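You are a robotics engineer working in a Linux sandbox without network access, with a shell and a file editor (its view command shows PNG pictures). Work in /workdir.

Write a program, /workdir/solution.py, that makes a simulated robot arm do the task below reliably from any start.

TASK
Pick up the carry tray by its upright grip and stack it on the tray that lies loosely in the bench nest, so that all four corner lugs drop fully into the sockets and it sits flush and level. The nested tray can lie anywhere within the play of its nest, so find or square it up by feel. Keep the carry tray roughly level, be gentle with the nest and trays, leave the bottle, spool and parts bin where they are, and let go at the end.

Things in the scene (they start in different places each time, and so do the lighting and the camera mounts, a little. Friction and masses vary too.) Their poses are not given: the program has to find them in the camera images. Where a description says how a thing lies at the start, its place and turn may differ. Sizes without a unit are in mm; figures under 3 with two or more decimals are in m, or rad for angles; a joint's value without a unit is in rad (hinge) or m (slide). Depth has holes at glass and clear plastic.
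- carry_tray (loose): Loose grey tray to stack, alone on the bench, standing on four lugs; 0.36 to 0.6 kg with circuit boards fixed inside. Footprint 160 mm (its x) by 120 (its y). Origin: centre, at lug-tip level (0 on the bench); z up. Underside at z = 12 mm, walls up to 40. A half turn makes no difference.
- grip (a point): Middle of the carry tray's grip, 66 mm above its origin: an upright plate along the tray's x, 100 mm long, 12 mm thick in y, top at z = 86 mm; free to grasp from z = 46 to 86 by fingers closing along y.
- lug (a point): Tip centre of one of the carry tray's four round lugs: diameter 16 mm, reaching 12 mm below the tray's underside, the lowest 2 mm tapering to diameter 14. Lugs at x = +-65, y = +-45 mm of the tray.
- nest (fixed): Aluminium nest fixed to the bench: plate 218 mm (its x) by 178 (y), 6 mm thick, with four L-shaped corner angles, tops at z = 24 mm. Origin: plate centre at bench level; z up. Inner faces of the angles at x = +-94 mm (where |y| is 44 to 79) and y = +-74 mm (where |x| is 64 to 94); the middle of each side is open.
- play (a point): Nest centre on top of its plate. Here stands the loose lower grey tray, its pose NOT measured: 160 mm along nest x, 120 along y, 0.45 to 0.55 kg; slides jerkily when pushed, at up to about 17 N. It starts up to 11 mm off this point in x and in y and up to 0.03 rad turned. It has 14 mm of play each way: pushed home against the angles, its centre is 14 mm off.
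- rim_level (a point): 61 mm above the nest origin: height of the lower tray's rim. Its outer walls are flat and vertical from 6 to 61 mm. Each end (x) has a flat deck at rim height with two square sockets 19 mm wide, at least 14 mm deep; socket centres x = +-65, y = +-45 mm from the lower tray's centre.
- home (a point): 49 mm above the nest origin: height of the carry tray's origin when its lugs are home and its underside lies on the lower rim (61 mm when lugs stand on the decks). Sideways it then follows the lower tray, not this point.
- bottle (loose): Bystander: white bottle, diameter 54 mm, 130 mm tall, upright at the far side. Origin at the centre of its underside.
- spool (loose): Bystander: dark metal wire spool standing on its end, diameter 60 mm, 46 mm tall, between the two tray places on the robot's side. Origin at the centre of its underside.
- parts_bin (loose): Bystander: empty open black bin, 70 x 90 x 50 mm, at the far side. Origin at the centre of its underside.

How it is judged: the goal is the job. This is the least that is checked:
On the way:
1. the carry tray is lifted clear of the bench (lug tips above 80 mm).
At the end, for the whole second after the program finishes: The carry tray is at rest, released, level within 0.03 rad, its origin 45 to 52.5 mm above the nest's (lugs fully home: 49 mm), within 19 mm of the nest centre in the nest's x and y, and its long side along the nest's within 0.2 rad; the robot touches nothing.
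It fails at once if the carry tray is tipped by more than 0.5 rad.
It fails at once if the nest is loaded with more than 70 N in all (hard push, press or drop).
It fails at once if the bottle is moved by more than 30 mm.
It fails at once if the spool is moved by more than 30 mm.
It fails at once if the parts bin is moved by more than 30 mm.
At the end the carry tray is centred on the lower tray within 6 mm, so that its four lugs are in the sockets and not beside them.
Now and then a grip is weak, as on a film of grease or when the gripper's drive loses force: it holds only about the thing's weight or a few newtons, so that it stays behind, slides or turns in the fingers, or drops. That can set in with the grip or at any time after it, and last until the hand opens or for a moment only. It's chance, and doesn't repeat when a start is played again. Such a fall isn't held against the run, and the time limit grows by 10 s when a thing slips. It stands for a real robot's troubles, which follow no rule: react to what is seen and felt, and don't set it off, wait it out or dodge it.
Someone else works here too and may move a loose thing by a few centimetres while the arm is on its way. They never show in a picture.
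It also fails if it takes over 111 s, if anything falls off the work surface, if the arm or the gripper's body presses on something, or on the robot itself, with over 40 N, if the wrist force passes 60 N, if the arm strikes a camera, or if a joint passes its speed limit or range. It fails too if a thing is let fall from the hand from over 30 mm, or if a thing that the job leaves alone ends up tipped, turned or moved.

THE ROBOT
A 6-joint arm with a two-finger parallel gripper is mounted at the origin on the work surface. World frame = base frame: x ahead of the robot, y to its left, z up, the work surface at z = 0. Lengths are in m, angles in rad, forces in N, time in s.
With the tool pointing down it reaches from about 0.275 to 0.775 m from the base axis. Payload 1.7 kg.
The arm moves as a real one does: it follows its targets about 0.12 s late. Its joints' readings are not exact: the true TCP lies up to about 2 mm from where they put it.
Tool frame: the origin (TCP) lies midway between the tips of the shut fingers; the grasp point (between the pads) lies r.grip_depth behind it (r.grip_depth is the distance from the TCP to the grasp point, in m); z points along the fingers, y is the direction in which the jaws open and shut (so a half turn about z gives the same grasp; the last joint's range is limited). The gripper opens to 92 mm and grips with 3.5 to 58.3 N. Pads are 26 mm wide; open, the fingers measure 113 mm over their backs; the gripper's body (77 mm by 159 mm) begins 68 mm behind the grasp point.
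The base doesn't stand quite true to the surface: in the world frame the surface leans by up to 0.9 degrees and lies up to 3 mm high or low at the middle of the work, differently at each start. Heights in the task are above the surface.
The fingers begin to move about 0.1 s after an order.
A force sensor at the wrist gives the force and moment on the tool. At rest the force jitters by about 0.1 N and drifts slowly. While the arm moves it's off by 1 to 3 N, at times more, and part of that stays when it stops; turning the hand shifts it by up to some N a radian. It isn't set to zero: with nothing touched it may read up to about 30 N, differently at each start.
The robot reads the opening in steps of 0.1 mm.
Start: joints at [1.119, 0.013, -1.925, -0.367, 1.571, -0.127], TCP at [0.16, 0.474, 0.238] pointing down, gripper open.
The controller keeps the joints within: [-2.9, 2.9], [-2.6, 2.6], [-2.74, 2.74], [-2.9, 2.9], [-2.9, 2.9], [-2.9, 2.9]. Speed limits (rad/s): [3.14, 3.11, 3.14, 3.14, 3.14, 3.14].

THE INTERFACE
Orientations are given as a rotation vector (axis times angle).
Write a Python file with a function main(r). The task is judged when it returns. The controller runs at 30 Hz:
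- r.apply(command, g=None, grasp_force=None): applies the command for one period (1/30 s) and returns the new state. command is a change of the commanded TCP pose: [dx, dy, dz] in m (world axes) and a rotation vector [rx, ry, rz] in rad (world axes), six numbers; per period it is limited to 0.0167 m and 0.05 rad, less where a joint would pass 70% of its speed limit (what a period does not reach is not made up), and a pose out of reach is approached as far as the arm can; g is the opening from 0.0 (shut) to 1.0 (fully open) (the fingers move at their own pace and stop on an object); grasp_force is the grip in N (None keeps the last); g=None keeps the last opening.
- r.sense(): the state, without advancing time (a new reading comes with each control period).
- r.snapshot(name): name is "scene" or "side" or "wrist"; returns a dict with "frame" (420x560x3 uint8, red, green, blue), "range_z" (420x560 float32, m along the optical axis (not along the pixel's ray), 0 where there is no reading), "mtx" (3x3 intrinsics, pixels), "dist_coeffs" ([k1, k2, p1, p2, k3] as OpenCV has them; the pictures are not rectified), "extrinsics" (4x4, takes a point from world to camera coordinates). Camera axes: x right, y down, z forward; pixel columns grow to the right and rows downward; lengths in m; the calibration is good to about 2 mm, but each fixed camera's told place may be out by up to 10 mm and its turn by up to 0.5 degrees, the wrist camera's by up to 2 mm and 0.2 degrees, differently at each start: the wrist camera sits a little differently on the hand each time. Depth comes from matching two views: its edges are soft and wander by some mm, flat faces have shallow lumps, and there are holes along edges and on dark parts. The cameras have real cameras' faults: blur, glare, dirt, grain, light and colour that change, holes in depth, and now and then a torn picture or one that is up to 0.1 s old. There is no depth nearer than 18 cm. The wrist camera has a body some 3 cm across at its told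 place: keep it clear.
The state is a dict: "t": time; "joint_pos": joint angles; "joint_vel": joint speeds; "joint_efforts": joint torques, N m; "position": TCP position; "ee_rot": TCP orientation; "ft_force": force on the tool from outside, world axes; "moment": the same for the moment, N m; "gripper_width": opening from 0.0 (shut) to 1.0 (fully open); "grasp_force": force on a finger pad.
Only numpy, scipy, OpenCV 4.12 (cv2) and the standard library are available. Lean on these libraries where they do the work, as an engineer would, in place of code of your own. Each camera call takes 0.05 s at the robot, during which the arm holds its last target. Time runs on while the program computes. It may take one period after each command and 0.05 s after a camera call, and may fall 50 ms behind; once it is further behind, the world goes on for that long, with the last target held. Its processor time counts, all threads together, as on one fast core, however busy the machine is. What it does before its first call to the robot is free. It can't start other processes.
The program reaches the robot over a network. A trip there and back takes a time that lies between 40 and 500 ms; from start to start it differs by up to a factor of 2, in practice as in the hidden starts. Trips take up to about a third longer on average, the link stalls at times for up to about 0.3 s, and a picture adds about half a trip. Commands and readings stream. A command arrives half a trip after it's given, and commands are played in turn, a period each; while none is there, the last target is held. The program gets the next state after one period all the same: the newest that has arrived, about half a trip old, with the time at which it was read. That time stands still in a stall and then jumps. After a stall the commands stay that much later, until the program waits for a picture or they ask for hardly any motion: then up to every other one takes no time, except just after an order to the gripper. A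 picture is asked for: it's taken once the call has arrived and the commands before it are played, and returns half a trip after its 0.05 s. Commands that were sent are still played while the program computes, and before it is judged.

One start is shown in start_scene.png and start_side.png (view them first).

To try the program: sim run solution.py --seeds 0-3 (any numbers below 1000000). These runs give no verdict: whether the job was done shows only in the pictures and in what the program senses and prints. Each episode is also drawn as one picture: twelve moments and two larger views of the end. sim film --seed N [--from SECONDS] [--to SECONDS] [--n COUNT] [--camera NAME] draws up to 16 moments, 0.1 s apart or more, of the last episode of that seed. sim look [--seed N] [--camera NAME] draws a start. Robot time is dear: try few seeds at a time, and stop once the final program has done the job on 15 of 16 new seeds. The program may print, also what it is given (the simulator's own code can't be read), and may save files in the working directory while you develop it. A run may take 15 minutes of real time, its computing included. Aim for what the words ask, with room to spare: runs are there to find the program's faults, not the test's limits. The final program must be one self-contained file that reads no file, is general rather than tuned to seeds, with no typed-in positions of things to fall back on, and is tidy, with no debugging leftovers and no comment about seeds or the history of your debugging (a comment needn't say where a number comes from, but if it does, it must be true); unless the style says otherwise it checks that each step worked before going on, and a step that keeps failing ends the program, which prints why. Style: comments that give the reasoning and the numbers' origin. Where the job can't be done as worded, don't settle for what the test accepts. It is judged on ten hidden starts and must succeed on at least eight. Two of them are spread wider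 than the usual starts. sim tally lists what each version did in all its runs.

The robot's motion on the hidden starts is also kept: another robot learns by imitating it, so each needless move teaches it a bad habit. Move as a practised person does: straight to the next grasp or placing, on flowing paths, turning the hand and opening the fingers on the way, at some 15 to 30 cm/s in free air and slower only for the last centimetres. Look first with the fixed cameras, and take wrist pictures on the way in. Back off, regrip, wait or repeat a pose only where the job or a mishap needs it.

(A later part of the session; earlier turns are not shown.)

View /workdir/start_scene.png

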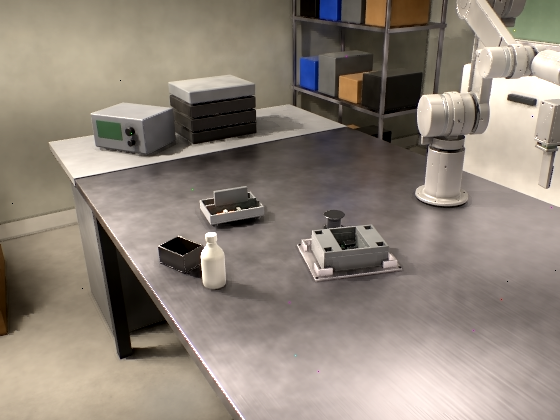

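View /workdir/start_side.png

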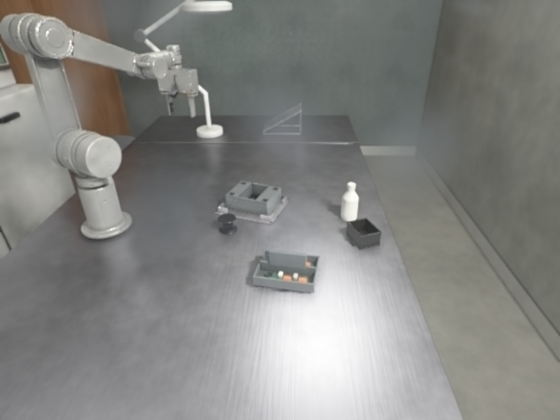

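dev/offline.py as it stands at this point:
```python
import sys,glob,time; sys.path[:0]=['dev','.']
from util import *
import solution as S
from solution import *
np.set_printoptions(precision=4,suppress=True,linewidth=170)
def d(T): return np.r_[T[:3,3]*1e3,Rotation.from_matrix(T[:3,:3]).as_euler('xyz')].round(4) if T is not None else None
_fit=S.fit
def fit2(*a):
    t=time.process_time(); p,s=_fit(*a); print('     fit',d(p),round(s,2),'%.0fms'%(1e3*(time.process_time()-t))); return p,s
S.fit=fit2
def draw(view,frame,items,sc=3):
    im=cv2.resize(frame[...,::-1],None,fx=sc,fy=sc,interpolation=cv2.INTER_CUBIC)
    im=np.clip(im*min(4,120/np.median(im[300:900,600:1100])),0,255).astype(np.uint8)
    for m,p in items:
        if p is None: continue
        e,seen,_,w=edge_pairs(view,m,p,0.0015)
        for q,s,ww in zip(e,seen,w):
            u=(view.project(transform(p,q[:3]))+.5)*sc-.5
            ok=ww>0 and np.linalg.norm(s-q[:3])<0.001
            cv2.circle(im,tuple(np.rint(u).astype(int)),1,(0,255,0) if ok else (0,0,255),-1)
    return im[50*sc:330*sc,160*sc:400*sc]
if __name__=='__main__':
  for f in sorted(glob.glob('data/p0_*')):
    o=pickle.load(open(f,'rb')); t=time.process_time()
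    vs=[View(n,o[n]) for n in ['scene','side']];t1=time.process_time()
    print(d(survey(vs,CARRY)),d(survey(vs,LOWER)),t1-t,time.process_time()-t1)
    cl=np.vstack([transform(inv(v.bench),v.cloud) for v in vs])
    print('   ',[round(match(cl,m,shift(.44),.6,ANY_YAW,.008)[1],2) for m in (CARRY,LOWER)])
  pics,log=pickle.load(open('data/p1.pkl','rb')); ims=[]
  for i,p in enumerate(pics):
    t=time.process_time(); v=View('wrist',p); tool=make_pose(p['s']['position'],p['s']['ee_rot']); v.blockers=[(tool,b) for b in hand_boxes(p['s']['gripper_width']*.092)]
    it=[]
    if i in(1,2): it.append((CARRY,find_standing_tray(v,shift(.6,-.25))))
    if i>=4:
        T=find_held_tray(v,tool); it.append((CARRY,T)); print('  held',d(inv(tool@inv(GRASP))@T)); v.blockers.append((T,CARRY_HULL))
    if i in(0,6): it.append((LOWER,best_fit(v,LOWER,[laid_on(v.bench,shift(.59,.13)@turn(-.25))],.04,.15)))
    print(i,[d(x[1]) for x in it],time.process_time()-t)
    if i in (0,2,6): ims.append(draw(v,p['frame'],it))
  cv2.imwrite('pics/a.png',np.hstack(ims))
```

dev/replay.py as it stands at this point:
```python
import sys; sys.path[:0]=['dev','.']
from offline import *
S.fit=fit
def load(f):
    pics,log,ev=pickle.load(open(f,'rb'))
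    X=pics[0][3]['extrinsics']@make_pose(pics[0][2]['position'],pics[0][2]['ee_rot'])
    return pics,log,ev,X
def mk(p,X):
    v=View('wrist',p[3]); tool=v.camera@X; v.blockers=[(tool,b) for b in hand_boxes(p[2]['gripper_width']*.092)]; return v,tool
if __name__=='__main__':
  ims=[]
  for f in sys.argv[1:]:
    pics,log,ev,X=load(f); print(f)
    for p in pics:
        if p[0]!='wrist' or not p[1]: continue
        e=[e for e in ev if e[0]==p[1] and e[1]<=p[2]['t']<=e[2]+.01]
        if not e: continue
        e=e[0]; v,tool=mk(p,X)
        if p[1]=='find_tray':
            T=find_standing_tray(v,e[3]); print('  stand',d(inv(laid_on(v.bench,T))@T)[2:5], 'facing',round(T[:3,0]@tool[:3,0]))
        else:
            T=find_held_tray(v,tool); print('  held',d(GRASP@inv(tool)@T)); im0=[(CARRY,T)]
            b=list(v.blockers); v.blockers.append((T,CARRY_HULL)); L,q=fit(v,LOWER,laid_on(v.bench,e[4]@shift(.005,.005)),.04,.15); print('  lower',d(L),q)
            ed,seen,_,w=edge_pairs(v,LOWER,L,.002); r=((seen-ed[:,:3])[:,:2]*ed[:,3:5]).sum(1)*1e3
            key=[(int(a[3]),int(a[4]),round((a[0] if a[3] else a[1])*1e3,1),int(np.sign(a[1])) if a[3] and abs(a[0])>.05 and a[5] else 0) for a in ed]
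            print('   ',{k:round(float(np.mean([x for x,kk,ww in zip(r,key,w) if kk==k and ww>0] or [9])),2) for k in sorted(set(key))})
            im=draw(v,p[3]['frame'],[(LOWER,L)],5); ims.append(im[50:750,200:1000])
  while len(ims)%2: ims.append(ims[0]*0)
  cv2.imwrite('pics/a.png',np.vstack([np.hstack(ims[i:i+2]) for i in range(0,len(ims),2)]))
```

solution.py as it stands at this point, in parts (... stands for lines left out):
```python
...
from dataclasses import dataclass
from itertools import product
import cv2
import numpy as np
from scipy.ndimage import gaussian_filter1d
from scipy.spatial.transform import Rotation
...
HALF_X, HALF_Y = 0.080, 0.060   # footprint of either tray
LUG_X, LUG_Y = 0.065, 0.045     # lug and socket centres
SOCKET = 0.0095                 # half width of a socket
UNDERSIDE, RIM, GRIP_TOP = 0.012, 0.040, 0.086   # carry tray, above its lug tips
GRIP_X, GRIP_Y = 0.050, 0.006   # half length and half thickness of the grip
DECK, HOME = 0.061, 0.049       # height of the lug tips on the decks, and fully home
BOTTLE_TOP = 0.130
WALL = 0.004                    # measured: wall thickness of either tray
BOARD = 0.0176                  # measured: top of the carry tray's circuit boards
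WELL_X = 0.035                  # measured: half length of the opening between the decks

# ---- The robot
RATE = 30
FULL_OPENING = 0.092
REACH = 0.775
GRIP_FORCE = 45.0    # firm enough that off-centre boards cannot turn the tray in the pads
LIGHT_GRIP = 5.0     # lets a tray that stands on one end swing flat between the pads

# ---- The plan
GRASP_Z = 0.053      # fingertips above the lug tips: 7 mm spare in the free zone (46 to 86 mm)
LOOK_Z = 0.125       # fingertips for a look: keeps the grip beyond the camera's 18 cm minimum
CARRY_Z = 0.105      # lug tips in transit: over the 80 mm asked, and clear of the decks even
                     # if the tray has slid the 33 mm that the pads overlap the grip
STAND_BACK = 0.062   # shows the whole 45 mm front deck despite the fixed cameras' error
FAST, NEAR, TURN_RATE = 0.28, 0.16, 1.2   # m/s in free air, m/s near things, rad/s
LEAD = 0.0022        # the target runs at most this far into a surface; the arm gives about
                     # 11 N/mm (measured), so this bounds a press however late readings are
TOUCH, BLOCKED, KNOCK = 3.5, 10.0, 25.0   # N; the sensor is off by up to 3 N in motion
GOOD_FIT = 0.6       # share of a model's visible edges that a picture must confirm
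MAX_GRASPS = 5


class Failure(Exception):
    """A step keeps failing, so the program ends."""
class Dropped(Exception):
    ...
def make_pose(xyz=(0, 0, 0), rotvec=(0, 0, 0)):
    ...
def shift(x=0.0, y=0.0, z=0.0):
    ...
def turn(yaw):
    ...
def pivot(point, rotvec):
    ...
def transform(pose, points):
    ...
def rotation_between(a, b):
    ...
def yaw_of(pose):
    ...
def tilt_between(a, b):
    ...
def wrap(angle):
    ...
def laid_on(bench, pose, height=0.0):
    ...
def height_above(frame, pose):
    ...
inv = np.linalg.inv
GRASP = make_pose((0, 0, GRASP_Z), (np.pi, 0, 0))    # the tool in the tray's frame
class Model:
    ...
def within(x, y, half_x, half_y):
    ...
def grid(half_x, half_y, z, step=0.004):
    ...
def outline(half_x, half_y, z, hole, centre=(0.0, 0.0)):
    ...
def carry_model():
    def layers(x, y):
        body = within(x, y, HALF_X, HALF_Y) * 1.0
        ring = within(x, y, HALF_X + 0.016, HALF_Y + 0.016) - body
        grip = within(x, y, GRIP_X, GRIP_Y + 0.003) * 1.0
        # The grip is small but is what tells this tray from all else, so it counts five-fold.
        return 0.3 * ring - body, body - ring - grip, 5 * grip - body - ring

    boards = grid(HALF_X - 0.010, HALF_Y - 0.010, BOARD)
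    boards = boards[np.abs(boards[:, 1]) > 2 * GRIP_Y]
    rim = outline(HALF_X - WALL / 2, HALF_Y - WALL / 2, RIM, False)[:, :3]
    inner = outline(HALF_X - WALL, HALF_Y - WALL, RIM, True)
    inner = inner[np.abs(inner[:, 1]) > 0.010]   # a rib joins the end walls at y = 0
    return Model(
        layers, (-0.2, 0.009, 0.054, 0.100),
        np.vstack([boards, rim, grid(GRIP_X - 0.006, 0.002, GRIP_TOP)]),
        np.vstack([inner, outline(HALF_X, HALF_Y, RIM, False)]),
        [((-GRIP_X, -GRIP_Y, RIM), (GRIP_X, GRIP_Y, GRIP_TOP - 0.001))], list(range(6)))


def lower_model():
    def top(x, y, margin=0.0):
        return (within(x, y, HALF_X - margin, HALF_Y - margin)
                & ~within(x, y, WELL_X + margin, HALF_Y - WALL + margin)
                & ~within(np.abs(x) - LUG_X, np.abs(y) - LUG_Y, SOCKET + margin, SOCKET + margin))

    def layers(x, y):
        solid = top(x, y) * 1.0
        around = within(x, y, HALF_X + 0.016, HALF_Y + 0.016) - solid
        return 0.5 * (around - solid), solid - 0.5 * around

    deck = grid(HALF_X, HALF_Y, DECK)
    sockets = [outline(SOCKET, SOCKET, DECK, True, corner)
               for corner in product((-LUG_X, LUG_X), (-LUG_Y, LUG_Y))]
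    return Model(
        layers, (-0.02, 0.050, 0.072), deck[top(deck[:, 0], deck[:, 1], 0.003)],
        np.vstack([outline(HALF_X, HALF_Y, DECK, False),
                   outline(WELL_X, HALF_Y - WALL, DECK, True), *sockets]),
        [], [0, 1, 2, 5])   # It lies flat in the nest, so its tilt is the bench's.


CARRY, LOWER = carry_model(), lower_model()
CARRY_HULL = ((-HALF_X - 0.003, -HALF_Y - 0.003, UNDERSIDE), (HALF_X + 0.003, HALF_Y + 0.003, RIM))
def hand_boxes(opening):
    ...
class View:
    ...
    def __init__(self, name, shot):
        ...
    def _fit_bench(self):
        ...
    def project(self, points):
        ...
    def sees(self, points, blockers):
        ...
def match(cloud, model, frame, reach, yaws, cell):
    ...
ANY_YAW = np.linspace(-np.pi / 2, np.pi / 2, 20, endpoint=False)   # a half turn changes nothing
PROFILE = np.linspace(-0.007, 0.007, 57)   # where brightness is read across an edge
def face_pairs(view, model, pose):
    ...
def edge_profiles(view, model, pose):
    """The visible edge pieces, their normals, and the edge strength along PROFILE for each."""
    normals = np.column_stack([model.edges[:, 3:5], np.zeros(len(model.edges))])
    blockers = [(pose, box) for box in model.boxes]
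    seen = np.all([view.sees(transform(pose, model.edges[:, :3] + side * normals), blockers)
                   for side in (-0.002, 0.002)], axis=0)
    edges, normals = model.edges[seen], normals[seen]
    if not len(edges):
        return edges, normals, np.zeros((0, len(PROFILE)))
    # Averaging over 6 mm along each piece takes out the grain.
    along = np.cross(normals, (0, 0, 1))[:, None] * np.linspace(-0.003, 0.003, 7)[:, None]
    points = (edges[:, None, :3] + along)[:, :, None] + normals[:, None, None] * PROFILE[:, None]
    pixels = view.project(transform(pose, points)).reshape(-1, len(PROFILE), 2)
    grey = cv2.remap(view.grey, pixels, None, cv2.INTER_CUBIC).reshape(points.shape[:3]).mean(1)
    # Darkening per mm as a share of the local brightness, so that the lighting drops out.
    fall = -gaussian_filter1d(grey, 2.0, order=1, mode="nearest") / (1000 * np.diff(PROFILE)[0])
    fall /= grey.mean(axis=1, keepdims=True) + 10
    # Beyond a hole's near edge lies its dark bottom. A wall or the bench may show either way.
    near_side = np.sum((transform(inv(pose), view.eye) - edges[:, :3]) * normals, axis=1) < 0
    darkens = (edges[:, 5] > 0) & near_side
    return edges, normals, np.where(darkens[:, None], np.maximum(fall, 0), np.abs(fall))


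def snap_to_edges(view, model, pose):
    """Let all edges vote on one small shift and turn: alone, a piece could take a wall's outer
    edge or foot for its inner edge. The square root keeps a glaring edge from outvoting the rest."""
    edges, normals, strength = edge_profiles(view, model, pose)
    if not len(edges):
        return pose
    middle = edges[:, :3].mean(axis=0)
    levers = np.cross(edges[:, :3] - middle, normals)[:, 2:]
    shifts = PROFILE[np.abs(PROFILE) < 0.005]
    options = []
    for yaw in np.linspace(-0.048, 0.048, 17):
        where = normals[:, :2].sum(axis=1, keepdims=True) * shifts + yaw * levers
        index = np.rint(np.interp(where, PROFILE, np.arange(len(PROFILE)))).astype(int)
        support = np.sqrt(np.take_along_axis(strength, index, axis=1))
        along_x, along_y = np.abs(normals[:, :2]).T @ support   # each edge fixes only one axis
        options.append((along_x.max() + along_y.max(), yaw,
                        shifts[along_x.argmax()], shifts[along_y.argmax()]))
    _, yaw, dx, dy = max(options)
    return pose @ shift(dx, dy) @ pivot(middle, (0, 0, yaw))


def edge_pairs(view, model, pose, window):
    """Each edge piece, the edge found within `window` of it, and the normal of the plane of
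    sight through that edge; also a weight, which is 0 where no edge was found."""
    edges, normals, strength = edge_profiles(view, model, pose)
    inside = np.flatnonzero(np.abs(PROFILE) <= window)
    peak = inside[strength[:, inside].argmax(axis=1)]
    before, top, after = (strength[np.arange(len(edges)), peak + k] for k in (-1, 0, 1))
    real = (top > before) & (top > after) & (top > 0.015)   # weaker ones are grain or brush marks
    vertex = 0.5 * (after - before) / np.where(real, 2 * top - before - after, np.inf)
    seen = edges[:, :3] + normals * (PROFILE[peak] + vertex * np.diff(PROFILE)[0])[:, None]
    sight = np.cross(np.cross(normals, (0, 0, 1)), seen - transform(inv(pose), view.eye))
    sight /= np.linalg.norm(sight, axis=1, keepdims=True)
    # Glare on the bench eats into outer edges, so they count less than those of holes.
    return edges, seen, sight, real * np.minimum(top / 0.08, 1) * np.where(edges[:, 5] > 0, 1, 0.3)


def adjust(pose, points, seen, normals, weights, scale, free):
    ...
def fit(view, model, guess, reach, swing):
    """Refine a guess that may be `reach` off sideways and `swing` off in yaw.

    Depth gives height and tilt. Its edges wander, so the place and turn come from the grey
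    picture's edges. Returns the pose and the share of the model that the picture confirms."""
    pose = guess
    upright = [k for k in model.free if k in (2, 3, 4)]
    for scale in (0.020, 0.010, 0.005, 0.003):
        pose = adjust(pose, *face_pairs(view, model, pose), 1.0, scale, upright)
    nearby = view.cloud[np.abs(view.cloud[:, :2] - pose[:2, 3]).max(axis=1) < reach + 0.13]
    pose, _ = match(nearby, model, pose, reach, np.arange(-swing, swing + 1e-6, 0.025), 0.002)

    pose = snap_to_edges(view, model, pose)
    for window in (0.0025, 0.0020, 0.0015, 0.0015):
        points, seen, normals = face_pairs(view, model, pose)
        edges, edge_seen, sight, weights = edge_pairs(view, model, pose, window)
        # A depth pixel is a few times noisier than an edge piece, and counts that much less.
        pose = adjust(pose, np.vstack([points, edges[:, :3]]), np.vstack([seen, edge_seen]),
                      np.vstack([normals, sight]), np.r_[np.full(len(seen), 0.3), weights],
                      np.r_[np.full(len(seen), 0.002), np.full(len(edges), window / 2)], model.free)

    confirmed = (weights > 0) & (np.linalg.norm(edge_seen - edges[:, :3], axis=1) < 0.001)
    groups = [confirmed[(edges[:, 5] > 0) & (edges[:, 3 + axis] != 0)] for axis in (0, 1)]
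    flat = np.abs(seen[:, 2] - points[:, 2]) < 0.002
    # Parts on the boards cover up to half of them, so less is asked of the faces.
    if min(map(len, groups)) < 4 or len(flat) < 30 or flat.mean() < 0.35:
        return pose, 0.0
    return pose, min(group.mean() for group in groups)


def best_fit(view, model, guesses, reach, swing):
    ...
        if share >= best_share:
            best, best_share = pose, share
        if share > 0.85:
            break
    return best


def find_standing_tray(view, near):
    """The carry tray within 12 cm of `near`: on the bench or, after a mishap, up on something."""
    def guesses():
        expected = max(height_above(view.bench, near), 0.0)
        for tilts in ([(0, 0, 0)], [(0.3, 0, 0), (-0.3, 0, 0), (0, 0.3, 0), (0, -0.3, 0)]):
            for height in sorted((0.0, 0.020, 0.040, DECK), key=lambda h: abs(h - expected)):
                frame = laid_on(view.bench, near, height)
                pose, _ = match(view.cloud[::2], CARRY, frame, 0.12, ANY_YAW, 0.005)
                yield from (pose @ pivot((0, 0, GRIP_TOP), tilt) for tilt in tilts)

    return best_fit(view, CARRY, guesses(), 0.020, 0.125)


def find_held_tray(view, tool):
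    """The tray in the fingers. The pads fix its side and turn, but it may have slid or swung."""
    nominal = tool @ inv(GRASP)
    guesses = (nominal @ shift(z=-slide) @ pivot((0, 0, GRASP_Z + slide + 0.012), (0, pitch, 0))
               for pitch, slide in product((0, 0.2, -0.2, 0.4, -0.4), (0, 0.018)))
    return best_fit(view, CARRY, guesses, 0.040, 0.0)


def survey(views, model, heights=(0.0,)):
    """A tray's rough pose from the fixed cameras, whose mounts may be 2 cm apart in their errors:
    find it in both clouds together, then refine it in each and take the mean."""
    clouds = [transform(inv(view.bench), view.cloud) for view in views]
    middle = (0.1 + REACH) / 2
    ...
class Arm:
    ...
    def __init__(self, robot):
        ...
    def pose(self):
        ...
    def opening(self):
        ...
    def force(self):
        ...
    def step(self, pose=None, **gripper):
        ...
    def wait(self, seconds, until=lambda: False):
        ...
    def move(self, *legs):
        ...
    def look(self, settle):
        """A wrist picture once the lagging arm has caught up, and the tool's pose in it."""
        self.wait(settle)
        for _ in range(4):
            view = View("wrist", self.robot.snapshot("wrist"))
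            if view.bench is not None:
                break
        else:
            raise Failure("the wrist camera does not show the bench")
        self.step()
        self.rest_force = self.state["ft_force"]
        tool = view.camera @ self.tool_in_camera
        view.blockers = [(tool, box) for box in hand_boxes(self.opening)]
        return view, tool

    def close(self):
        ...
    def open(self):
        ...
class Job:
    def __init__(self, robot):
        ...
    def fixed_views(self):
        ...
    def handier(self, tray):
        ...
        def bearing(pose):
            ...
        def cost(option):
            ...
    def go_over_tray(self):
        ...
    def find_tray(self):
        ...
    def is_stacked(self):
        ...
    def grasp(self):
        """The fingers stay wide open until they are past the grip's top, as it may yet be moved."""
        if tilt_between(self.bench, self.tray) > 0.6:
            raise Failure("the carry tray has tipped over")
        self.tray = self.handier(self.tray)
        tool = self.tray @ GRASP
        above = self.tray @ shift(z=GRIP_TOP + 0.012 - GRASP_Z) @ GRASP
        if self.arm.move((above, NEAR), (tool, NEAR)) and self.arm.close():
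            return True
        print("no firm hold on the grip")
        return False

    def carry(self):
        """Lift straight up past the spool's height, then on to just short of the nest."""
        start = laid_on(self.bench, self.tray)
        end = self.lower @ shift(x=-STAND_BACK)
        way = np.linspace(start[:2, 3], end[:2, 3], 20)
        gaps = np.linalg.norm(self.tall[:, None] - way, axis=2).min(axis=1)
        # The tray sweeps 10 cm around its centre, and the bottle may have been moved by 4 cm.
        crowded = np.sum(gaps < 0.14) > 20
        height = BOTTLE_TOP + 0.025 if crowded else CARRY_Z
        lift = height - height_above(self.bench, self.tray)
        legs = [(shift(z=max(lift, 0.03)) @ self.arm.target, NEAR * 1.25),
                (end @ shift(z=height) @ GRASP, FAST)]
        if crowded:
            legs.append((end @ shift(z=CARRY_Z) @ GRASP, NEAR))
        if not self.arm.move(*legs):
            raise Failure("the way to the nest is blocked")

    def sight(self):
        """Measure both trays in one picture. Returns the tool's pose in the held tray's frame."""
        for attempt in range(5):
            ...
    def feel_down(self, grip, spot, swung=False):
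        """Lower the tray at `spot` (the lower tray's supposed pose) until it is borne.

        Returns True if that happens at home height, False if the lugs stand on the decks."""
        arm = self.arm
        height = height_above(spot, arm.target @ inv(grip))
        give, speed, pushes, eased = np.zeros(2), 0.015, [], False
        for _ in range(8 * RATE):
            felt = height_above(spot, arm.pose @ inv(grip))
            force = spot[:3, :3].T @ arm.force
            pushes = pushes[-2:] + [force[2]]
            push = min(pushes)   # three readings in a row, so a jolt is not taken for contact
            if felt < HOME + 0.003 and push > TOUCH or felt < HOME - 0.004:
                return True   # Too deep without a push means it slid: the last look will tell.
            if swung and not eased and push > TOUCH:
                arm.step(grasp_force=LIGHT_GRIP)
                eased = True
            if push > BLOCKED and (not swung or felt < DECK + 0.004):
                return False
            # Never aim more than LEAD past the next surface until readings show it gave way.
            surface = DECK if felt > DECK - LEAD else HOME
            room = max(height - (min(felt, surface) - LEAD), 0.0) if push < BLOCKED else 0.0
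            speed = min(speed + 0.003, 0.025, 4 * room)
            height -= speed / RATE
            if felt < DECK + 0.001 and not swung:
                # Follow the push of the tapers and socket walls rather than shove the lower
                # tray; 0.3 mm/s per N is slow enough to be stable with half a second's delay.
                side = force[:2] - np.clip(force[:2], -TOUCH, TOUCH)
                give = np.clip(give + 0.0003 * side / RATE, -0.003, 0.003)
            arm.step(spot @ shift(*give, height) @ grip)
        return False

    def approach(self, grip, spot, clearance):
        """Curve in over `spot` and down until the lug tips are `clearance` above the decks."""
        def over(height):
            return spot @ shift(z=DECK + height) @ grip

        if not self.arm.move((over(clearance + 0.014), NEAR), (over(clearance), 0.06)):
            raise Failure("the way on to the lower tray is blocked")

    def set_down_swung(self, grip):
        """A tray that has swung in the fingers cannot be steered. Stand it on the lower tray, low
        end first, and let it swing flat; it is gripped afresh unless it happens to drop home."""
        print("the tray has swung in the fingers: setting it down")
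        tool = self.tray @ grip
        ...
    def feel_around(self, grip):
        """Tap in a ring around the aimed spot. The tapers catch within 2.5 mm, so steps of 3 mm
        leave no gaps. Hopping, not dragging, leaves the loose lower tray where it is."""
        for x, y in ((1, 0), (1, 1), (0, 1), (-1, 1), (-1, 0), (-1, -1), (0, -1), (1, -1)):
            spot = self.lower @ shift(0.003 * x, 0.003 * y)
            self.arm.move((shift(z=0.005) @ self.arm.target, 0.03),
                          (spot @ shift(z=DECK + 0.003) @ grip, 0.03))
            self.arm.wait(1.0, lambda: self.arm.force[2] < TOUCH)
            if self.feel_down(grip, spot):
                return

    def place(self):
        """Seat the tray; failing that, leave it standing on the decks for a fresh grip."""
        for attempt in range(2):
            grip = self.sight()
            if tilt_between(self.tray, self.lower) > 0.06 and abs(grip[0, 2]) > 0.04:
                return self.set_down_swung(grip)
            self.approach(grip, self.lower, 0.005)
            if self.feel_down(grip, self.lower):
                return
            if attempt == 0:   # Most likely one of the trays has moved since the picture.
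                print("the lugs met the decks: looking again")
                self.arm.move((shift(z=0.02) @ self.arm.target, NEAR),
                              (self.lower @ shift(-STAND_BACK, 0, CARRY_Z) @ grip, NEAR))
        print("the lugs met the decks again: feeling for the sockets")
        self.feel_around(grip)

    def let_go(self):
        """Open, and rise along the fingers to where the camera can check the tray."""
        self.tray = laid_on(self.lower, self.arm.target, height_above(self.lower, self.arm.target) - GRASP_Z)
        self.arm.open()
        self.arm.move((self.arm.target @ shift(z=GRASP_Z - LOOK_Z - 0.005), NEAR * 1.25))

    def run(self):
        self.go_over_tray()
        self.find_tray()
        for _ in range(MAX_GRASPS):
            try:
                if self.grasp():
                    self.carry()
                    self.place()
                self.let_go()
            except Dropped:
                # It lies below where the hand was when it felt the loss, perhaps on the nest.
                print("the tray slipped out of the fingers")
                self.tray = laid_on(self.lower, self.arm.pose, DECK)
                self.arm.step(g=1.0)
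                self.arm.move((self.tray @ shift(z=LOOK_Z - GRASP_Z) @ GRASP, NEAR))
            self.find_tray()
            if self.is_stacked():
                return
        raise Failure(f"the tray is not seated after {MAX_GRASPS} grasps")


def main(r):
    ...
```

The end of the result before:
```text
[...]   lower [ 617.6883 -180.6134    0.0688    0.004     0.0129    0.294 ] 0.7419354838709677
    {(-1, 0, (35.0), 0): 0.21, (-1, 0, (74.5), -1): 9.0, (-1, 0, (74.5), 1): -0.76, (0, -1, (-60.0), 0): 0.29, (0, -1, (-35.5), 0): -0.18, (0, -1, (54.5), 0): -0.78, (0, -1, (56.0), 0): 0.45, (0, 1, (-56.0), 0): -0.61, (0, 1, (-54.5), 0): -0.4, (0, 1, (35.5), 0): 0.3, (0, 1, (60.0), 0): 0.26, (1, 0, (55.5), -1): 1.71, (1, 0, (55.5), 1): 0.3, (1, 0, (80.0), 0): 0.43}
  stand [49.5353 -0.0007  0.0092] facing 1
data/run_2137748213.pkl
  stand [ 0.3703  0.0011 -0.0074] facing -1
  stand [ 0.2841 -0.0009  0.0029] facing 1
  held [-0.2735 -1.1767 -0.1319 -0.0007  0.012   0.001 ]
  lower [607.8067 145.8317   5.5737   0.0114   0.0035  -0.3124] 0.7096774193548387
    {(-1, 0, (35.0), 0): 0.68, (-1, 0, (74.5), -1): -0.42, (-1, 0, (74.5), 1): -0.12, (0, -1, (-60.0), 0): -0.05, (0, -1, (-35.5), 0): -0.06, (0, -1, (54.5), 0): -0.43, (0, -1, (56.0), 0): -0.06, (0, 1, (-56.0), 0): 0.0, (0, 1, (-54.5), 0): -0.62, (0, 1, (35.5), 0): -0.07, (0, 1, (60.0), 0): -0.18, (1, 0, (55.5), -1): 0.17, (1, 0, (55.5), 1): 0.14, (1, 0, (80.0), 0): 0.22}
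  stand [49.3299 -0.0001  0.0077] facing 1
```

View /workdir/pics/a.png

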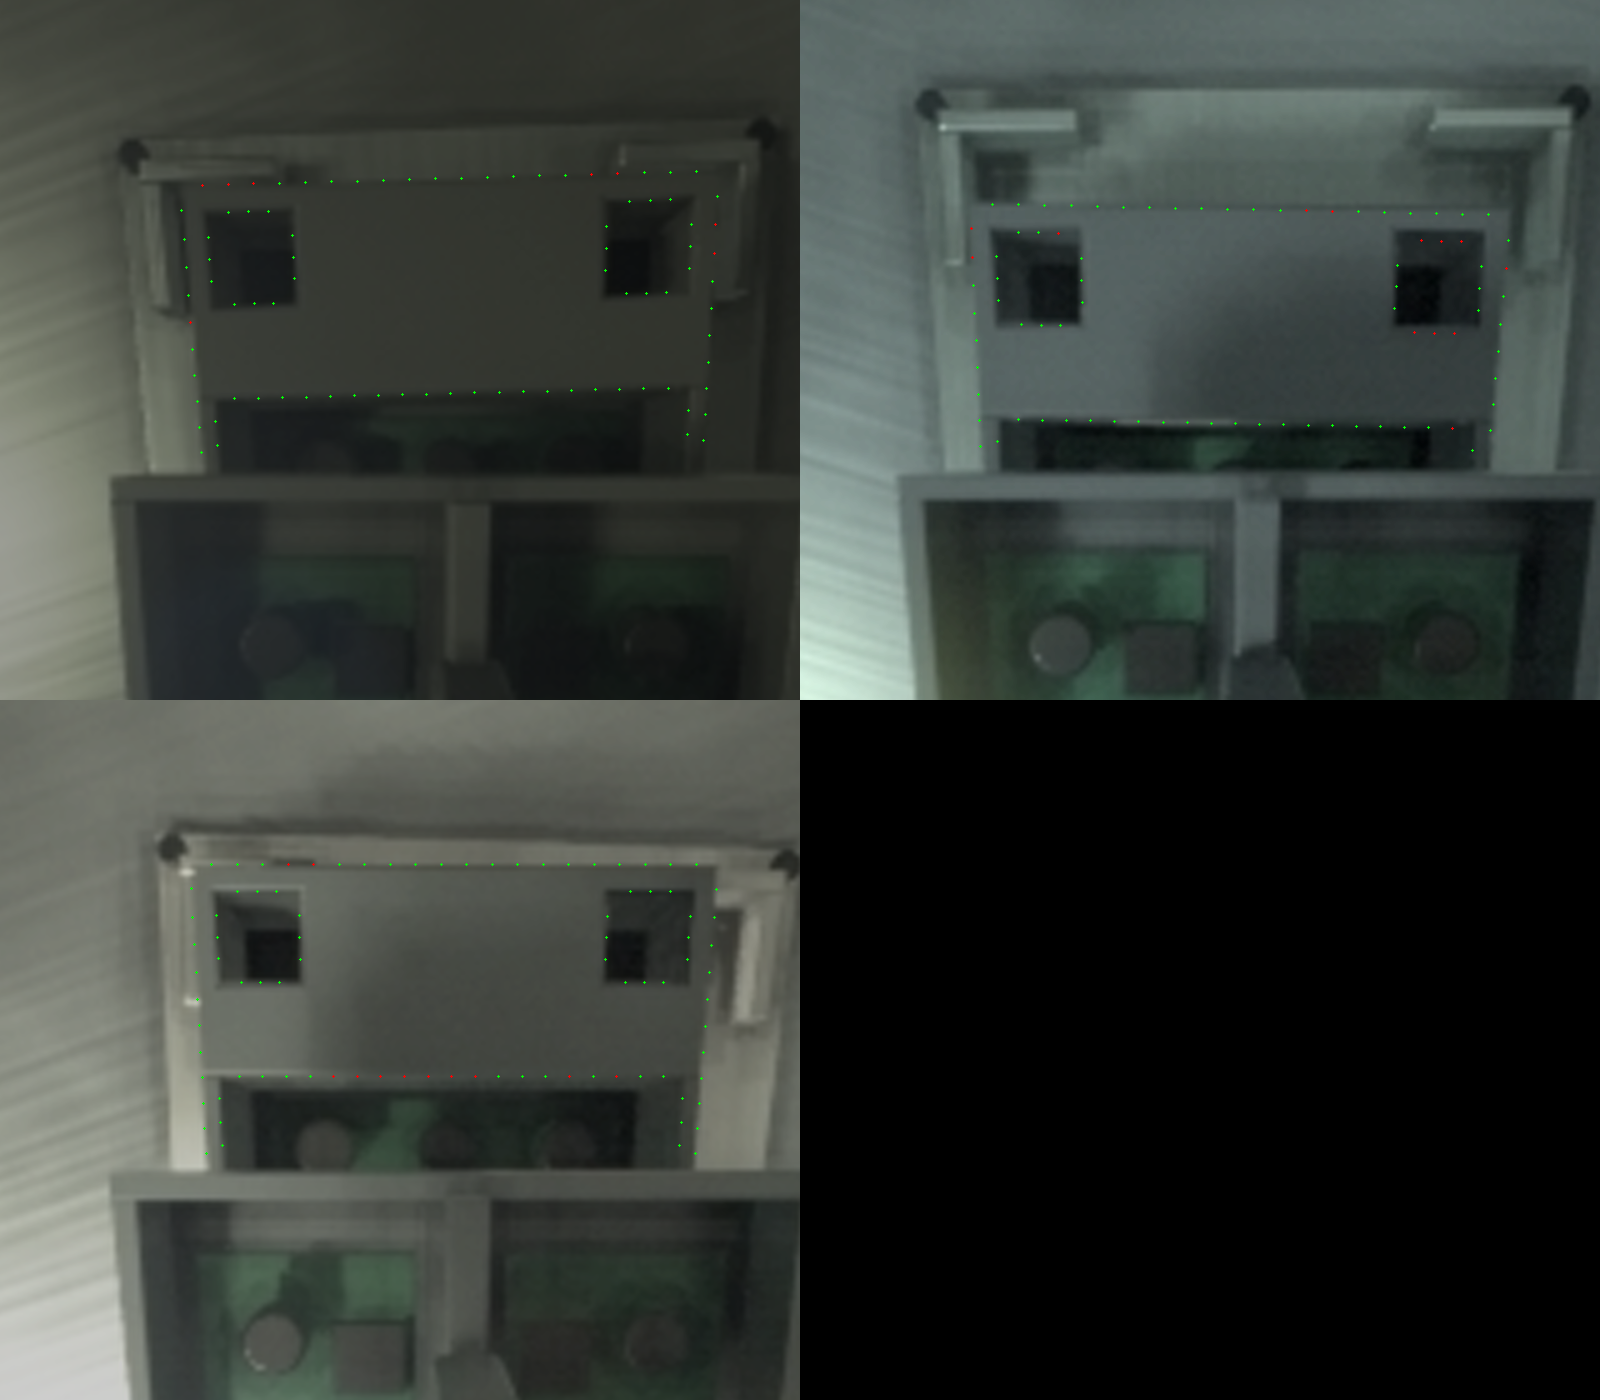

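```bash
cd /workdir; python3 - <<'E'
s=open('solution.py').read()
def rep(a,b):
    global s
    assert s.count(a)==1,a
    s=s.replace(a,b)
rep('''    """The visible edge pieces, their normals, and the edge strength along PROFILE for each."""''',
'''    """The visible edge pieces with their normals, how far each is to be trusted, and the edge
    strength along PROFILE for each."""''')
rep('''    if not len(edges):
        return edges, normals, np.zeros((0, len(PROFILE)))
''','''    if not len(edges):
        return edges, normals, np.zeros(0), np.zeros((0, len(PROFILE)))
''')
rep('''    near_side = np.sum((transform(inv(pose), view.eye) - edges[:, :3]) * normals, axis=1) < 0
    darkens = (edges[:, 5] > 0) & near_side
    return edges, normals, np.where(darkens[:, None], np.maximum(fall, 0), np.abs(fall))''',
'''    to_eye = transform(inv(pose), view.eye) - edges[:, :3]
    facing = np.sum(to_eye * normals, axis=1) / to_eye[:, 2]   # > 0: the wall below it is in view
    hole = edges[:, 5] > 0
    strength = np.where((hole & (facing < 0))[:, None], np.maximum(fall, 0), np.abs(fall))
    # Glare on the bench eats into outer edges, and a wall seen at a grazing angle shows its foot
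    # so close to its top edge that the two are easily confused.
    trust = np.where(hole, np.where((facing > 0) & (facing < 0.12), 0.1, 1.0), 0.3)
    return edges, normals, trust, strength''')
rep('''    edges, normals, strength = edge_profiles(view, model, pose)
    if not len''','''    edges, normals, trust, strength = edge_profiles(view, model, pose)
    if not len''')
rep("support = np.sqrt(","support = trust[:, None] * np.sqrt(")
rep('''    edges, normals, strength = edge_profiles(view, model, pose)
    inside''','''    edges, normals, trust, strength = edge_profiles(view, model, pose)
    inside''')
rep('''also a weight, which is 0 where no edge was found."""''','''also the trust in the piece, and the edge's clarity (0 to 1)."""''')
rep('''    # Glare on the bench eats into outer edges, so they count less than those of holes.
    return edges, seen, sight, real * np.minimum(top / 0.08, 1) * np.where(edges[:, 5] > 0, 1, 0.3)''',
'''    return edges, seen, sight, trust, real * np.minimum(top / 0.08, 1)''')
rep("edges, edge_seen, sight, weights =","edges, edge_seen, sight, trust, clarity =")
rep("np.full(len(seen), 0.3), weights]","np.full(len(seen), 0.3), trust * clarity]")
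rep('''    confirmed = (weights > 0) & (np.linalg.norm(edge_seen - edges[:, :3], axis=1) < 0.001)
    groups = [confirmed[(edges[:, 5] > 0) & (edges[:, 3 + axis] != 0)] for axis in (0, 1)]
''','''    confirmed = (clarity > 0) & (np.linalg.norm(edge_seen - edges[:, :3], axis=1) < 0.001)
    evidence = np.abs(edges[:, 3:5]).T * trust   # for x and for y: each needs edges of its own
''')
rep('''    if min(map(len, groups)) < 4 or''','''    if evidence.sum(axis=1).min() < 6.5 or''')
rep('''min(group.mean() for group in groups)''','''np.min(evidence @ confirmed / evidence.sum(axis=1))''')
rep('''    sockets = [outline(SOCKET, SOCKET, DECK, True, corner)
''','''    mouth = SOCKET + 0.0003   # measured: the sockets look this much wider than they are
    sockets = [outline(mouth, mouth, DECK, True, corner)
''')
open('solution.py','w').write(s)
E
sed -i 's/e,seen,_,w=edge_pairs/e,seen,_,_,w=edge_pairs/' dev/offline.py; sed -i 's/ed,seen,_,w=edge_pairs/ed,seen,_,_,w=edge_pairs/' dev/replay.py
python3 dev/replay.py data/run_* | sed 's/np.float64//g'
python3 - <<'E'
import sys,glob; sys.path[:0]=['dev','.']
from replay import *
ims=[]
for f in sorted(glob.glob('data/run_*')):
    pics,log,ev,X=load(f); p=[p for p in pics if p[1]=='find_tray'][0]; v,tool=mk(p,X); e=[e for e in ev if e[0]=='find_tray'][0]
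    T=laid_on(v.bench,e[3]); 
    if T[:3,0]@tool[:3,0]<0: T=T@turn(np.pi)
    P=transform(inv(T),v.cloud); P=P[within(P[:,0],P[:,1],.085,.065)]
    im=np.zeros((860,660,3),np.uint8); c=cv2.applyColorMap(np.clip((P[:,2]-BOARD)/.006*255+128,0,255).astype(np.uint8),cv2.COLORMAP_TURBO)[:,0]
    for q,cc in zip(P,c): cv2.circle(im,(int(330-q[1]*5000),int(430-q[0]*5000)),3,cc.tolist(),-1)
    ims.append(im)
cv2.imwrite('pics/b.png',np.hstack(ims))
E
```

View /workdir/pics/b.png

```text
data/run_2130058159.pkl
  stand [ 0.3822 -0.0009  0.0079] facing 1
  held [-0.3947 -0.9569  0.4551 -0.0001  0.0103 -0.0003]
  lower [647.4927 224.7369   3.0427   0.0099   0.0003  -0.2875] 0.9095477386934678
    {(-1, 0, (35.0), 0): -0.11, (-1, 0, (74.8), -1): 0.04, (-1, 0, (74.8), 1): -0.14, (0, -1, (-60.0), 0): -0.01, (0, -1, (-35.2), 0): 0.06, (0, -1, (54.8), 0): -0.13, (0, -1, (56.0), 0): 0.13, (0, 1, (-56.0), 0): 0.26, (0, 1, (-54.8), 0): 0.32, (0, 1, (35.2), 0): -0.06, (0, 1, (60.0), 0): -0.59, (1, 0, (55.2), -1): -0.1, (1, 0, (55.2), 1): -0.24, (1, 0, (80.0), 0): 0.07}
  stand [49.3066  0.0002  0.0064] facing 1
data/run_2130782531.pkl
  stand [0.3705 0.0006 0.0059] facing 1
  held [0.0085 0.7397 0.4251 0.0009 0.0075 0.0008]
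  lower [ 619.1367 -181.0769    0.0103    0.0042    0.0128    0.3106] 0.8090452261306537
    {(-1, 0, (35.0), 0): 1.37, (-1, 0, (74.8), -1): 0.01, (-1, 0, (74.8), 1): 0.04, (0, -1, (-60.0), 0): 0.21, (0, -1, (-35.2), 0): 0.19, (0, -1, (54.8), 0): -0.3, (0, -1, (56.0), 0): 0.08, (0, 1, (-56.0), 0): -0.06, (0, 1, (-54.8), 0): -0.25, (0, 1, (35.2), 0): 0.39, (0, 1, (60.0), 0): 0.28, (1, 0, (55.2), -1): 0.02, (1, 0, (55.2), 1): 0.09, (1, 0, (80.0), 0): -0.81}
  stand [49.5352 -0.0007  0.0092] facing 1
data/run_2137748213.pkl
  stand [ 0.3703  0.0011 -0.0074] facing -1
  stand [ 0.2841 -0.0009  0.0029] facing 1
  held [-0.2694 -1.1813 -0.1435 -0.0009  0.0118  0.001 ]
  lower [607.9069 145.775    5.5113   0.0114   0.0035  -0.3123] 0.904522613065327
    {(-1, 0, (35.0), 0): 0.82, (-1, 0, (74.8), -1): -0.02, (-1, 0, (74.8), 1): 0.28, (0, -1, (-60.0), 0): -0.05, (0, -1, (-35.2), 0): 0.24, (0, -1, (54.8), 0): -0.15, (0, -1, (56.0), 0): -0.08, (0, 1, (-56.0), 0): 0.01, (0, 1, (-54.8), 0): -0.33, (0, 1, (35.2), 0): 0.26, (0, 1, (60.0), 0): -0.15, (1, 0, (55.2), -1): 0.34, (1, 0, (55.2), 1): 0.33, (1, 0, (80.0), 0): 0.12}
  stand [49.327  -0.0001  0.0076] facing 1
```

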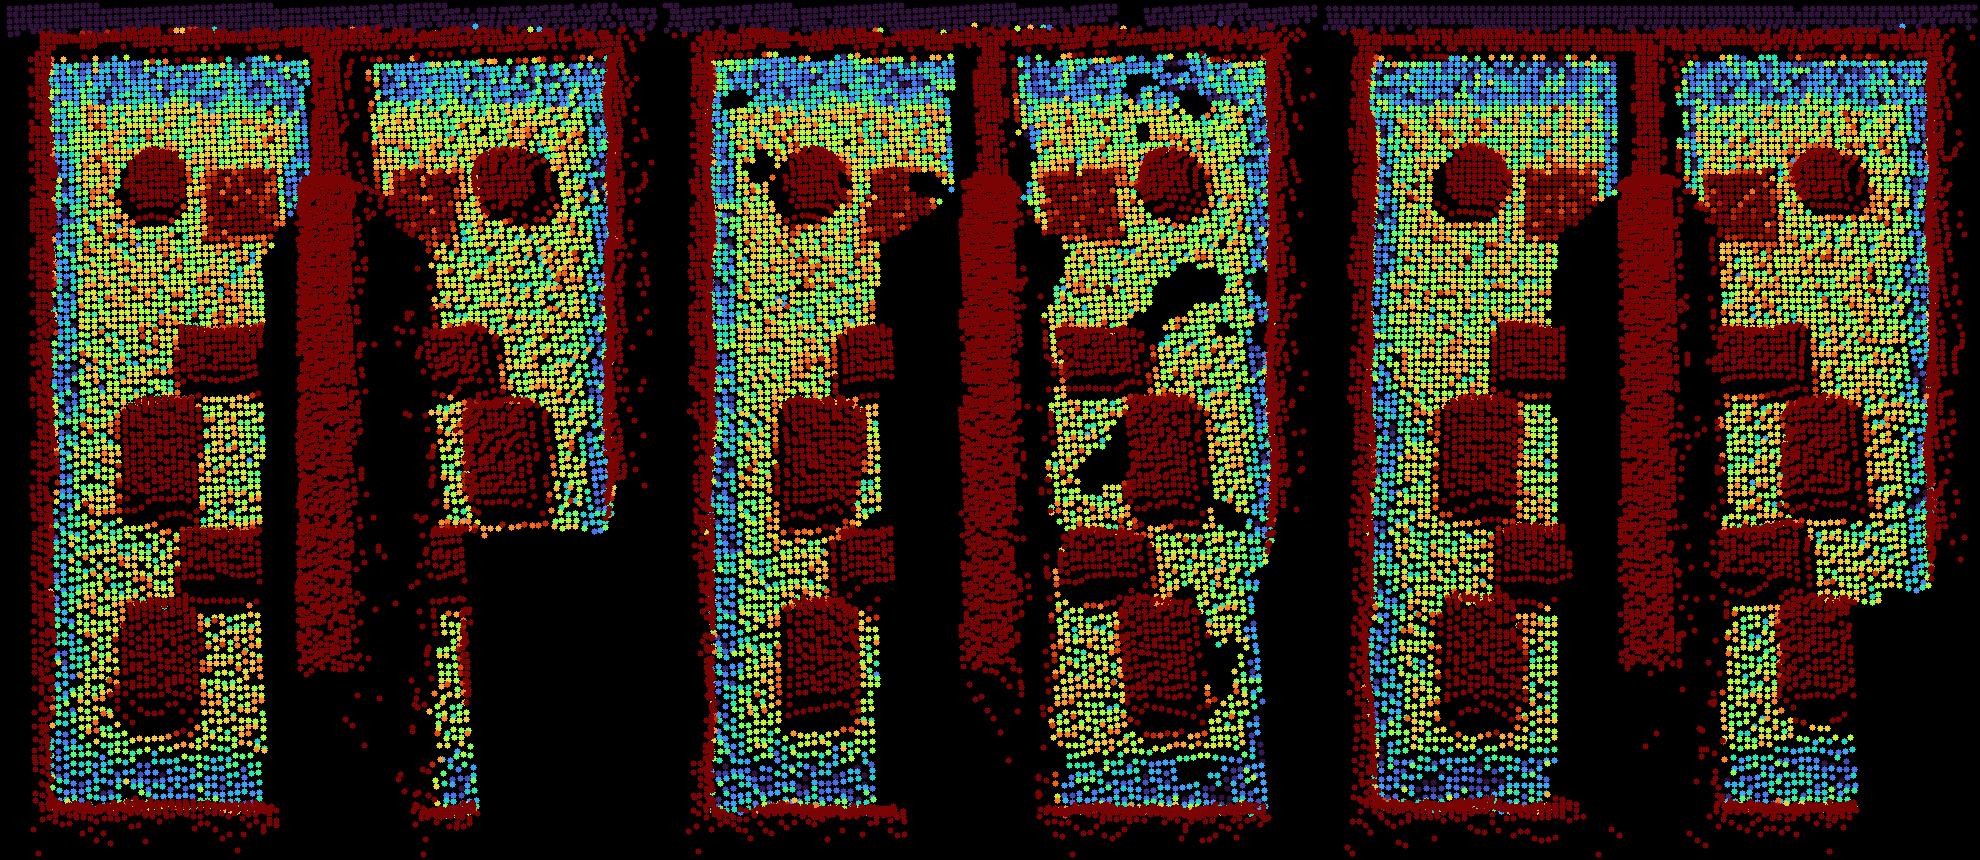

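```bash
cd /workdir; python3 - <<'E'
s=open('solution.py').read()
def rep(a,b):
    global s
    assert s.count(a)==1,a
    s=s.replace(a,b)
def between(a,b,new):
    global s
    i=s.index(a); j=s.index(b,i); s=s[:i]+new+s[j:]
rep("BOARD = 0.0176                  # measured: top of the carry tray's circuit boards",
    "BOARD = 0.018                   # measured: top of the carry tray's circuit boards,\nBOARD_X, BOARD_Y = 0.065, 0.051  # and how far they reach")
rep("grid(HALF_X - 0.010, HALF_Y - 0.010, BOARD)","grid(BOARD_X - 0.003, BOARD_Y - 0.003, BOARD)")
between("LEAD = 0.0022","TOUCH, BLOCKED","")
between("def find_standing_tray","def find_held_tray",'''def find_standing_tray(view, near):
    """The carry tray within 12 cm of `near`: level as expected or, after a fall, any way up to
    leaning on the lower tray (61 mm under one row of lugs rolls it by 0.7 rad)."""
    cloud = view.cloud[np.abs(view.cloud[:, :2] - near[:2, 3]).max(axis=1) < 0.24][::2]

    def guesses():
        level = laid_on(view.bench, near, height_above(view.bench, near))
        yield match(cloud, CARRY, level, 0.12, ANY_YAW, 0.005)[0]
        found = []
        for roll, pitch in product((0, -0.35, 0.35, -0.7, 0.7), (0, -0.3, 0.3)):
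            frame = laid_on(view.bench, near, 0.03) @ make_pose(rotvec=(roll, pitch, 0))
            # A fall hardly turns the tray, so only level trays are sought at every turn.
            yaws = ANY_YAW[np.abs(ANY_YAW) < 0.5] if roll or pitch else ANY_YAW
            found += [match(cloud, CARRY, frame @ shift(z=z), 0.12, yaws, 0.007)
                      for z in np.arange(-0.07, 0.08, 0.02)]
        yield from (pose for pose, _ in sorted(found, key=lambda hit: -hit[1])[:8])

    return best_fit(view, CARRY, guesses(), 0.020, 0.125)


''')
rep('''        tool = view.camera @ self.tool_in_camera
''','''        # The controller drops what it cannot follow, so a large gap means the tally is wrong.
        if (np.linalg.norm(self.pose[:3, 3] - self.target[:3, 3]) > 0.004
                or np.linalg.norm(rotation_between(self.pose, self.target)) > 0.02):
            self.wait(0.6)
            self.target = self.pose
        tool = view.camera @ self.tool_in_camera
''')
rep("tilt_between(self.bench, self.tray) > 0.6:","tilt_between(self.bench, self.tray) > 0.9:")
between("            # Never aim more than LEAD","            height -= speed",'''            # Readings come late, so the target's lead on them is what bounds a press (the arm
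            # gives about 5 N/mm, measured): 4 mm past the decks until the lugs are known to be
            # in, then 8 mm in the sockets, and 2 mm past home.
            if felt > DECK - 0.0015:
                floor = min(felt, DECK) - 0.004
            else:
                floor = max(felt - 0.008, min(felt, HOME) - 0.002)
            room = max(height - floor, 0.0) if push < BLOCKED else 0.0
            speed = min(speed + 0.005, 0.025, 6 * room)
''')
between("        height = BOTTLE_TOP + 0.025","    def sight",'''        height = BOTTLE_TOP + 0.025 if crowded else CARRY_Z
        for extra in (0.0, 0.04):   # A knock most likely means that the tray hangs low.
            lift = height + extra + GRASP_Z - height_above(self.bench, self.arm.target)
            legs = [(shift(z=max(lift, 0.03)) @ self.arm.target, LIFT),
                    (end @ shift(z=height + extra) @ GRASP, FAST)]
            if crowded:
                legs.append((end @ shift(z=CARRY_Z + extra) @ GRASP, NEAR))
            if self.arm.move(*legs):
                return
        raise Failure("the way to the nest is blocked")

''')
rep("FAST, NEAR, TURN_RATE = 0.28, 0.16, 1.2   # m/s in free air, m/s near things, rad/s",
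    "FAST, LIFT, NEAR = 0.28, 0.20, 0.16   # m/s: in free air, straight up, and close to things\nTURN_RATE = 1.1      # rad/s; with the base turning too, the last joint stays under its limit")
rep("0.005), NEAR * 1.25))","0.005), LIFT))")
rep('''        if not self.arm.move((over(clearance + 0.014), NEAR), (over(clearance), 0.06)):
            raise Failure("the way on to the lower tray is blocked")
''','''        return self.arm.move((over(clearance + 0.014), NEAR), (over(clearance), 0.06))
''')
rep('''            self.approach(grip, self.lower, 0.005)
            if self.feel_down(grip, self.lower):''','''            if self.approach(grip, self.lower, 0.005) and self.feel_down(grip, self.lower):''')
rep('''        for x, y in ((1, 0), (1, 1), (0, 1), (-1, 1), (-1, 0), (-1, -1), (0, -1), (1, -1)):
            spot = self.lower @ shift(0.003 * x, 0.003 * y)
            self.arm.move((shift(z=0.005) @ self.arm.target, 0.03),
                          (spot @ shift(z=DECK + 0.003) @ grip, 0.03))
''','''        spot, clear = self.lower, shift(z=DECK + 0.003) @ grip
        for x, y in ((1, 0), (1, 1), (0, 1), (-1, 1), (-1, 0), (-1, -1), (0, -1), (1, -1)):
            last, spot = spot, self.lower @ shift(0.003 * x, 0.003 * y)
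            self.arm.move((last @ clear, 0.04), (spot @ clear, 0.04))
''')
rep('''                self.tray = laid_on(self.lower, self.arm.pose, DECK)
                self.arm.step(g=1.0)
                self.arm.move((self.tray @ shift(z=LOOK_Z - GRASP_Z) @ GRASP, NEAR))
''','''                self.tray = laid_on(self.bench, self.arm.pose)
                self.arm.step(g=1.0)
                self.arm.move((self.tray @ shift(z=DECK + LOOK_Z - GRASP_Z) @ GRASP, NEAR))
''')
open('solution.py','w').write(s)
E
python3 dev/replay.py data/run_* | grep -v '{'; sim run dev/wrap.py --seeds 3-6
```

```text
data/run_2130058159.pkl
  stand [ 0.0536 -0.      0.0015] facing 1
  held [ 0.3961 -0.9601 -0.4254  0.0008 -0.0089  0.    ]
  lower [647.4927 224.7369   3.0427   0.0099   0.0003  -0.2875] 0.9095477386934678
  stand [49.0024  0.001   0.0005] facing 1
data/run_2130782531.pkl
  stand [0.0908 0.001  0.0005] facing 1
  held [ 0.4696  0.7671 -0.0626  0.002  -0.0037  0.0007]
  lower [ 619.1367 -181.0769    0.0103    0.0042    0.0128    0.3106] 0.8090452261306537
  stand [49.2808 -0.0008  0.0052] facing 1
data/run_2137748213.pkl
  stand [ 0.0734  0.0021 -0.0001] facing -1
  stand [ 0.0738 -0.002   0.0016] facing 1
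  held [ 0.3867 -1.0582 -0.7358  0.0036 -0.004   0.0008]
  lower [607.9069 145.775    5.5113   0.0114   0.0035  -0.3123] 0.904522613065327
  stand [49.0027 -0.0001  0.0021] facing 1
seed 3: ran (16.52 s, 2.51 s of it while the program computed)
  peaks (forces smoothed over 0.04 s; joint_speed as a share of its limit): {'wrist_N': 6.35, 'joint_speed': 0.22}; upsets: ['carry_tray was moved 25 mm at 2.8 s']
  printed:
        fit C [504.69 108.94  -1.42  -1.65  -9.17 612.62] 0.82
        fit C [504.69 108.94  -1.42  -1.65  -9.16 612.62] 0.82
        fit C [504.69 108.94  -1.42  -1.65  -9.16 612.61] 0.82
        fit C [504.7  108.95  -1.44  -1.69  -9.42 612.62] 0.82
        fit C [504.7  108.94  -1.44  -1.69  -9.42 612.63] 0.82
        fit C [545.34  70.51  -7.65 226.73  19.73 632.33] 0.0
        fit C [504.69 108.94  -1.42  -1.65  -9.16 612.6 ] 0.82
        fit C [504.69 108.95  -1.43  -1.52  -9.42 612.6 ] 0.82
        fit C [ 712.41   75.    -17.2     9.82  -10.41 -246.51] 0.02
      4.3 find_tray tray [504.69 108.95  -1.43  -1.52  -9.42 612.6 ] vs prior [ -3.21  26.04 -21.29] h 0.2 tilt 0.004 rel lower [-122.36  399.44  561.41]
     10.9 sight held [ 0.42 -0.6  -0.26  2.51 -4.48 -0.24] lower vs prior [-4.07  0.2   4.69  6.08]
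     13.4 feel_down True pose [ 0.71 -0.04 49.33 -0.98 -2.9   0.05] maxF [1.5  0.77 4.92]
     15.0 find_tray tray [ 643.11 -283.79   48.19    5.98  -13.06   57.12] vs prior [ 0.75 -0.52 -0.37] h 49.3 tilt 0.002 rel lower [ 0.57  0.21 -0.14]
    stacked: the carry tray sits level at home height
    /workdir/data/run_2324545767.pkl
seed 4: ran (15.47 s, 0.62 s of it while the program computed)
  peaks (forces smoothed over 0.04 s; joint_speed as a share of its limit): {'wrist_N': 7.12, 'joint_speed': 0.3}
  printed:
      5.1 find_tray tray [ 623.21 -109.23    1.61    1.61   12.25  467.02] vs prior [  1.84  -1.23 -20.92] h 0.2 tilt 0.003 rel lower [ 191.92 -382.98  791.44]
        fit C [ 506.36  333.52  111.77   -1.42   11.57 -320.68] 0.85
        fit C [ 506.36  333.52  111.77   -1.44   11.59 -320.68] 0.85
        fit C [ 506.36  333.52  111.77   -1.42   11.56 -320.67] 0.85
        fit C [ 506.36  333.52  111.77   -1.37   11.63 -320.68] 0.85
        fit C [ 506.36  333.52  111.77   -1.43   11.59 -320.68] 0.85
      9.7 sight held [ 0.6  -0.9  -0.13  3.42  0.13  4.  ] lower vs prior [ 0.59  1.71 -4.6  26.3 ]
     12.4 feel_down True pose [ 0.63  0.68 49.37  1.3  -2.85  0.32] maxF [2.5  1.38 6.42]
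     14.0 find_tray tray [ 564.5   313.64   50.12    0.46   10.77 -299.38] vs prior [ 1.02 -3.87  2.78] h 49.3 tilt 0.005 rel lower [ 0.4  -2.79 -1.22]
    stacked: the carry tray sits level at home height
    /workdir/data/run_2321963383.pkl
seed 5: ran (13.85 s, 0.43 s of it while the program computed)
  peaks (forces smoothed over 0.04 s; joint_speed as a share of its limit): {'wrist_N': 6.96, 'joint_speed': 0.25}
  printed:
      4.0 find_tray tray [  590.59   156.61     1.29    -0.22    11.67 -1518.13] vs prior [ -4.64  -1.55 -10.45] h 0.1 tilt 0.001 rel lower [ -163.73   380.84 -1206.89]
        fit L [ 630.45 -257.83   -4.17   12.81    1.85 -150.56] 0.74
      8.6 sight held [-0.14 -1.24  0.24 -1.81  0.67 -1.73] lower vs prior [  1.14  -1.51  -5.4  160.68]
     11.0 feel_down True pose [ 0.64  0.08 49.18 -0.72 -2.77  0.16] maxF [1.89 0.54 5.14]
     12.4 find_tray tray [ 631.04 -258.53   45.14   11.12    2.53 -149.62] vs prior [ 0.49 -1.11 -0.8 ] h 49.2 tilt 0.002 rel lower [0.6  0.03 0.93]
    stacked: the carry tray sits level at home height
    /workdir/data/run_2321081420.pkl
seed 6: ran (14.57 s, 0.44 s of it while the program computed)
  peaks (forces smoothed over 0.04 s; joint_speed as a share of its limit): {'wrist_N': 6.17, 'joint_speed': 0.24}
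  printed:
      5.0 find_tray tray [ 574.63 -216.89    4.     -4.59   11.2  -877.81] vs prior [ -1.85 -11.64  -8.69] h 0.2 tilt 0.001 rel lower [  52.69 -413.72 -760.71]
      9.3 sight held [ 0.43 -1.34  0.08 -0.91 -2.45  1.85] lower vs prior [-5.94 -7.88  1.13 -0.18]
     11.7 feel_down True pose [ 0.75  0.4  49.27  0.51 -3.02 -0.  ] maxF [1.59 0.68 6.62]
     13.1 find_tray tray [ 565.34  193.2    54.05    5.66   11.08 -117.07] vs prior [ 1.21 -0.78  2.02] h 49.2 tilt 0.003 rel lower [0.91 0.51 0.17]
    stacked: the carry tray sits level at home height
    /workdir/data/run_2321545034.pkl
seed 3 drawn, picture: /workdir/pics/film_15_3.png
seed 4 drawn, picture: /workdir/pics/film_15_4.png
seed 5 drawn, picture: /workdir/pics/film_15_5.png
seed 6 drawn, picture: /workdir/pics/film_15_6.png
4 run
```

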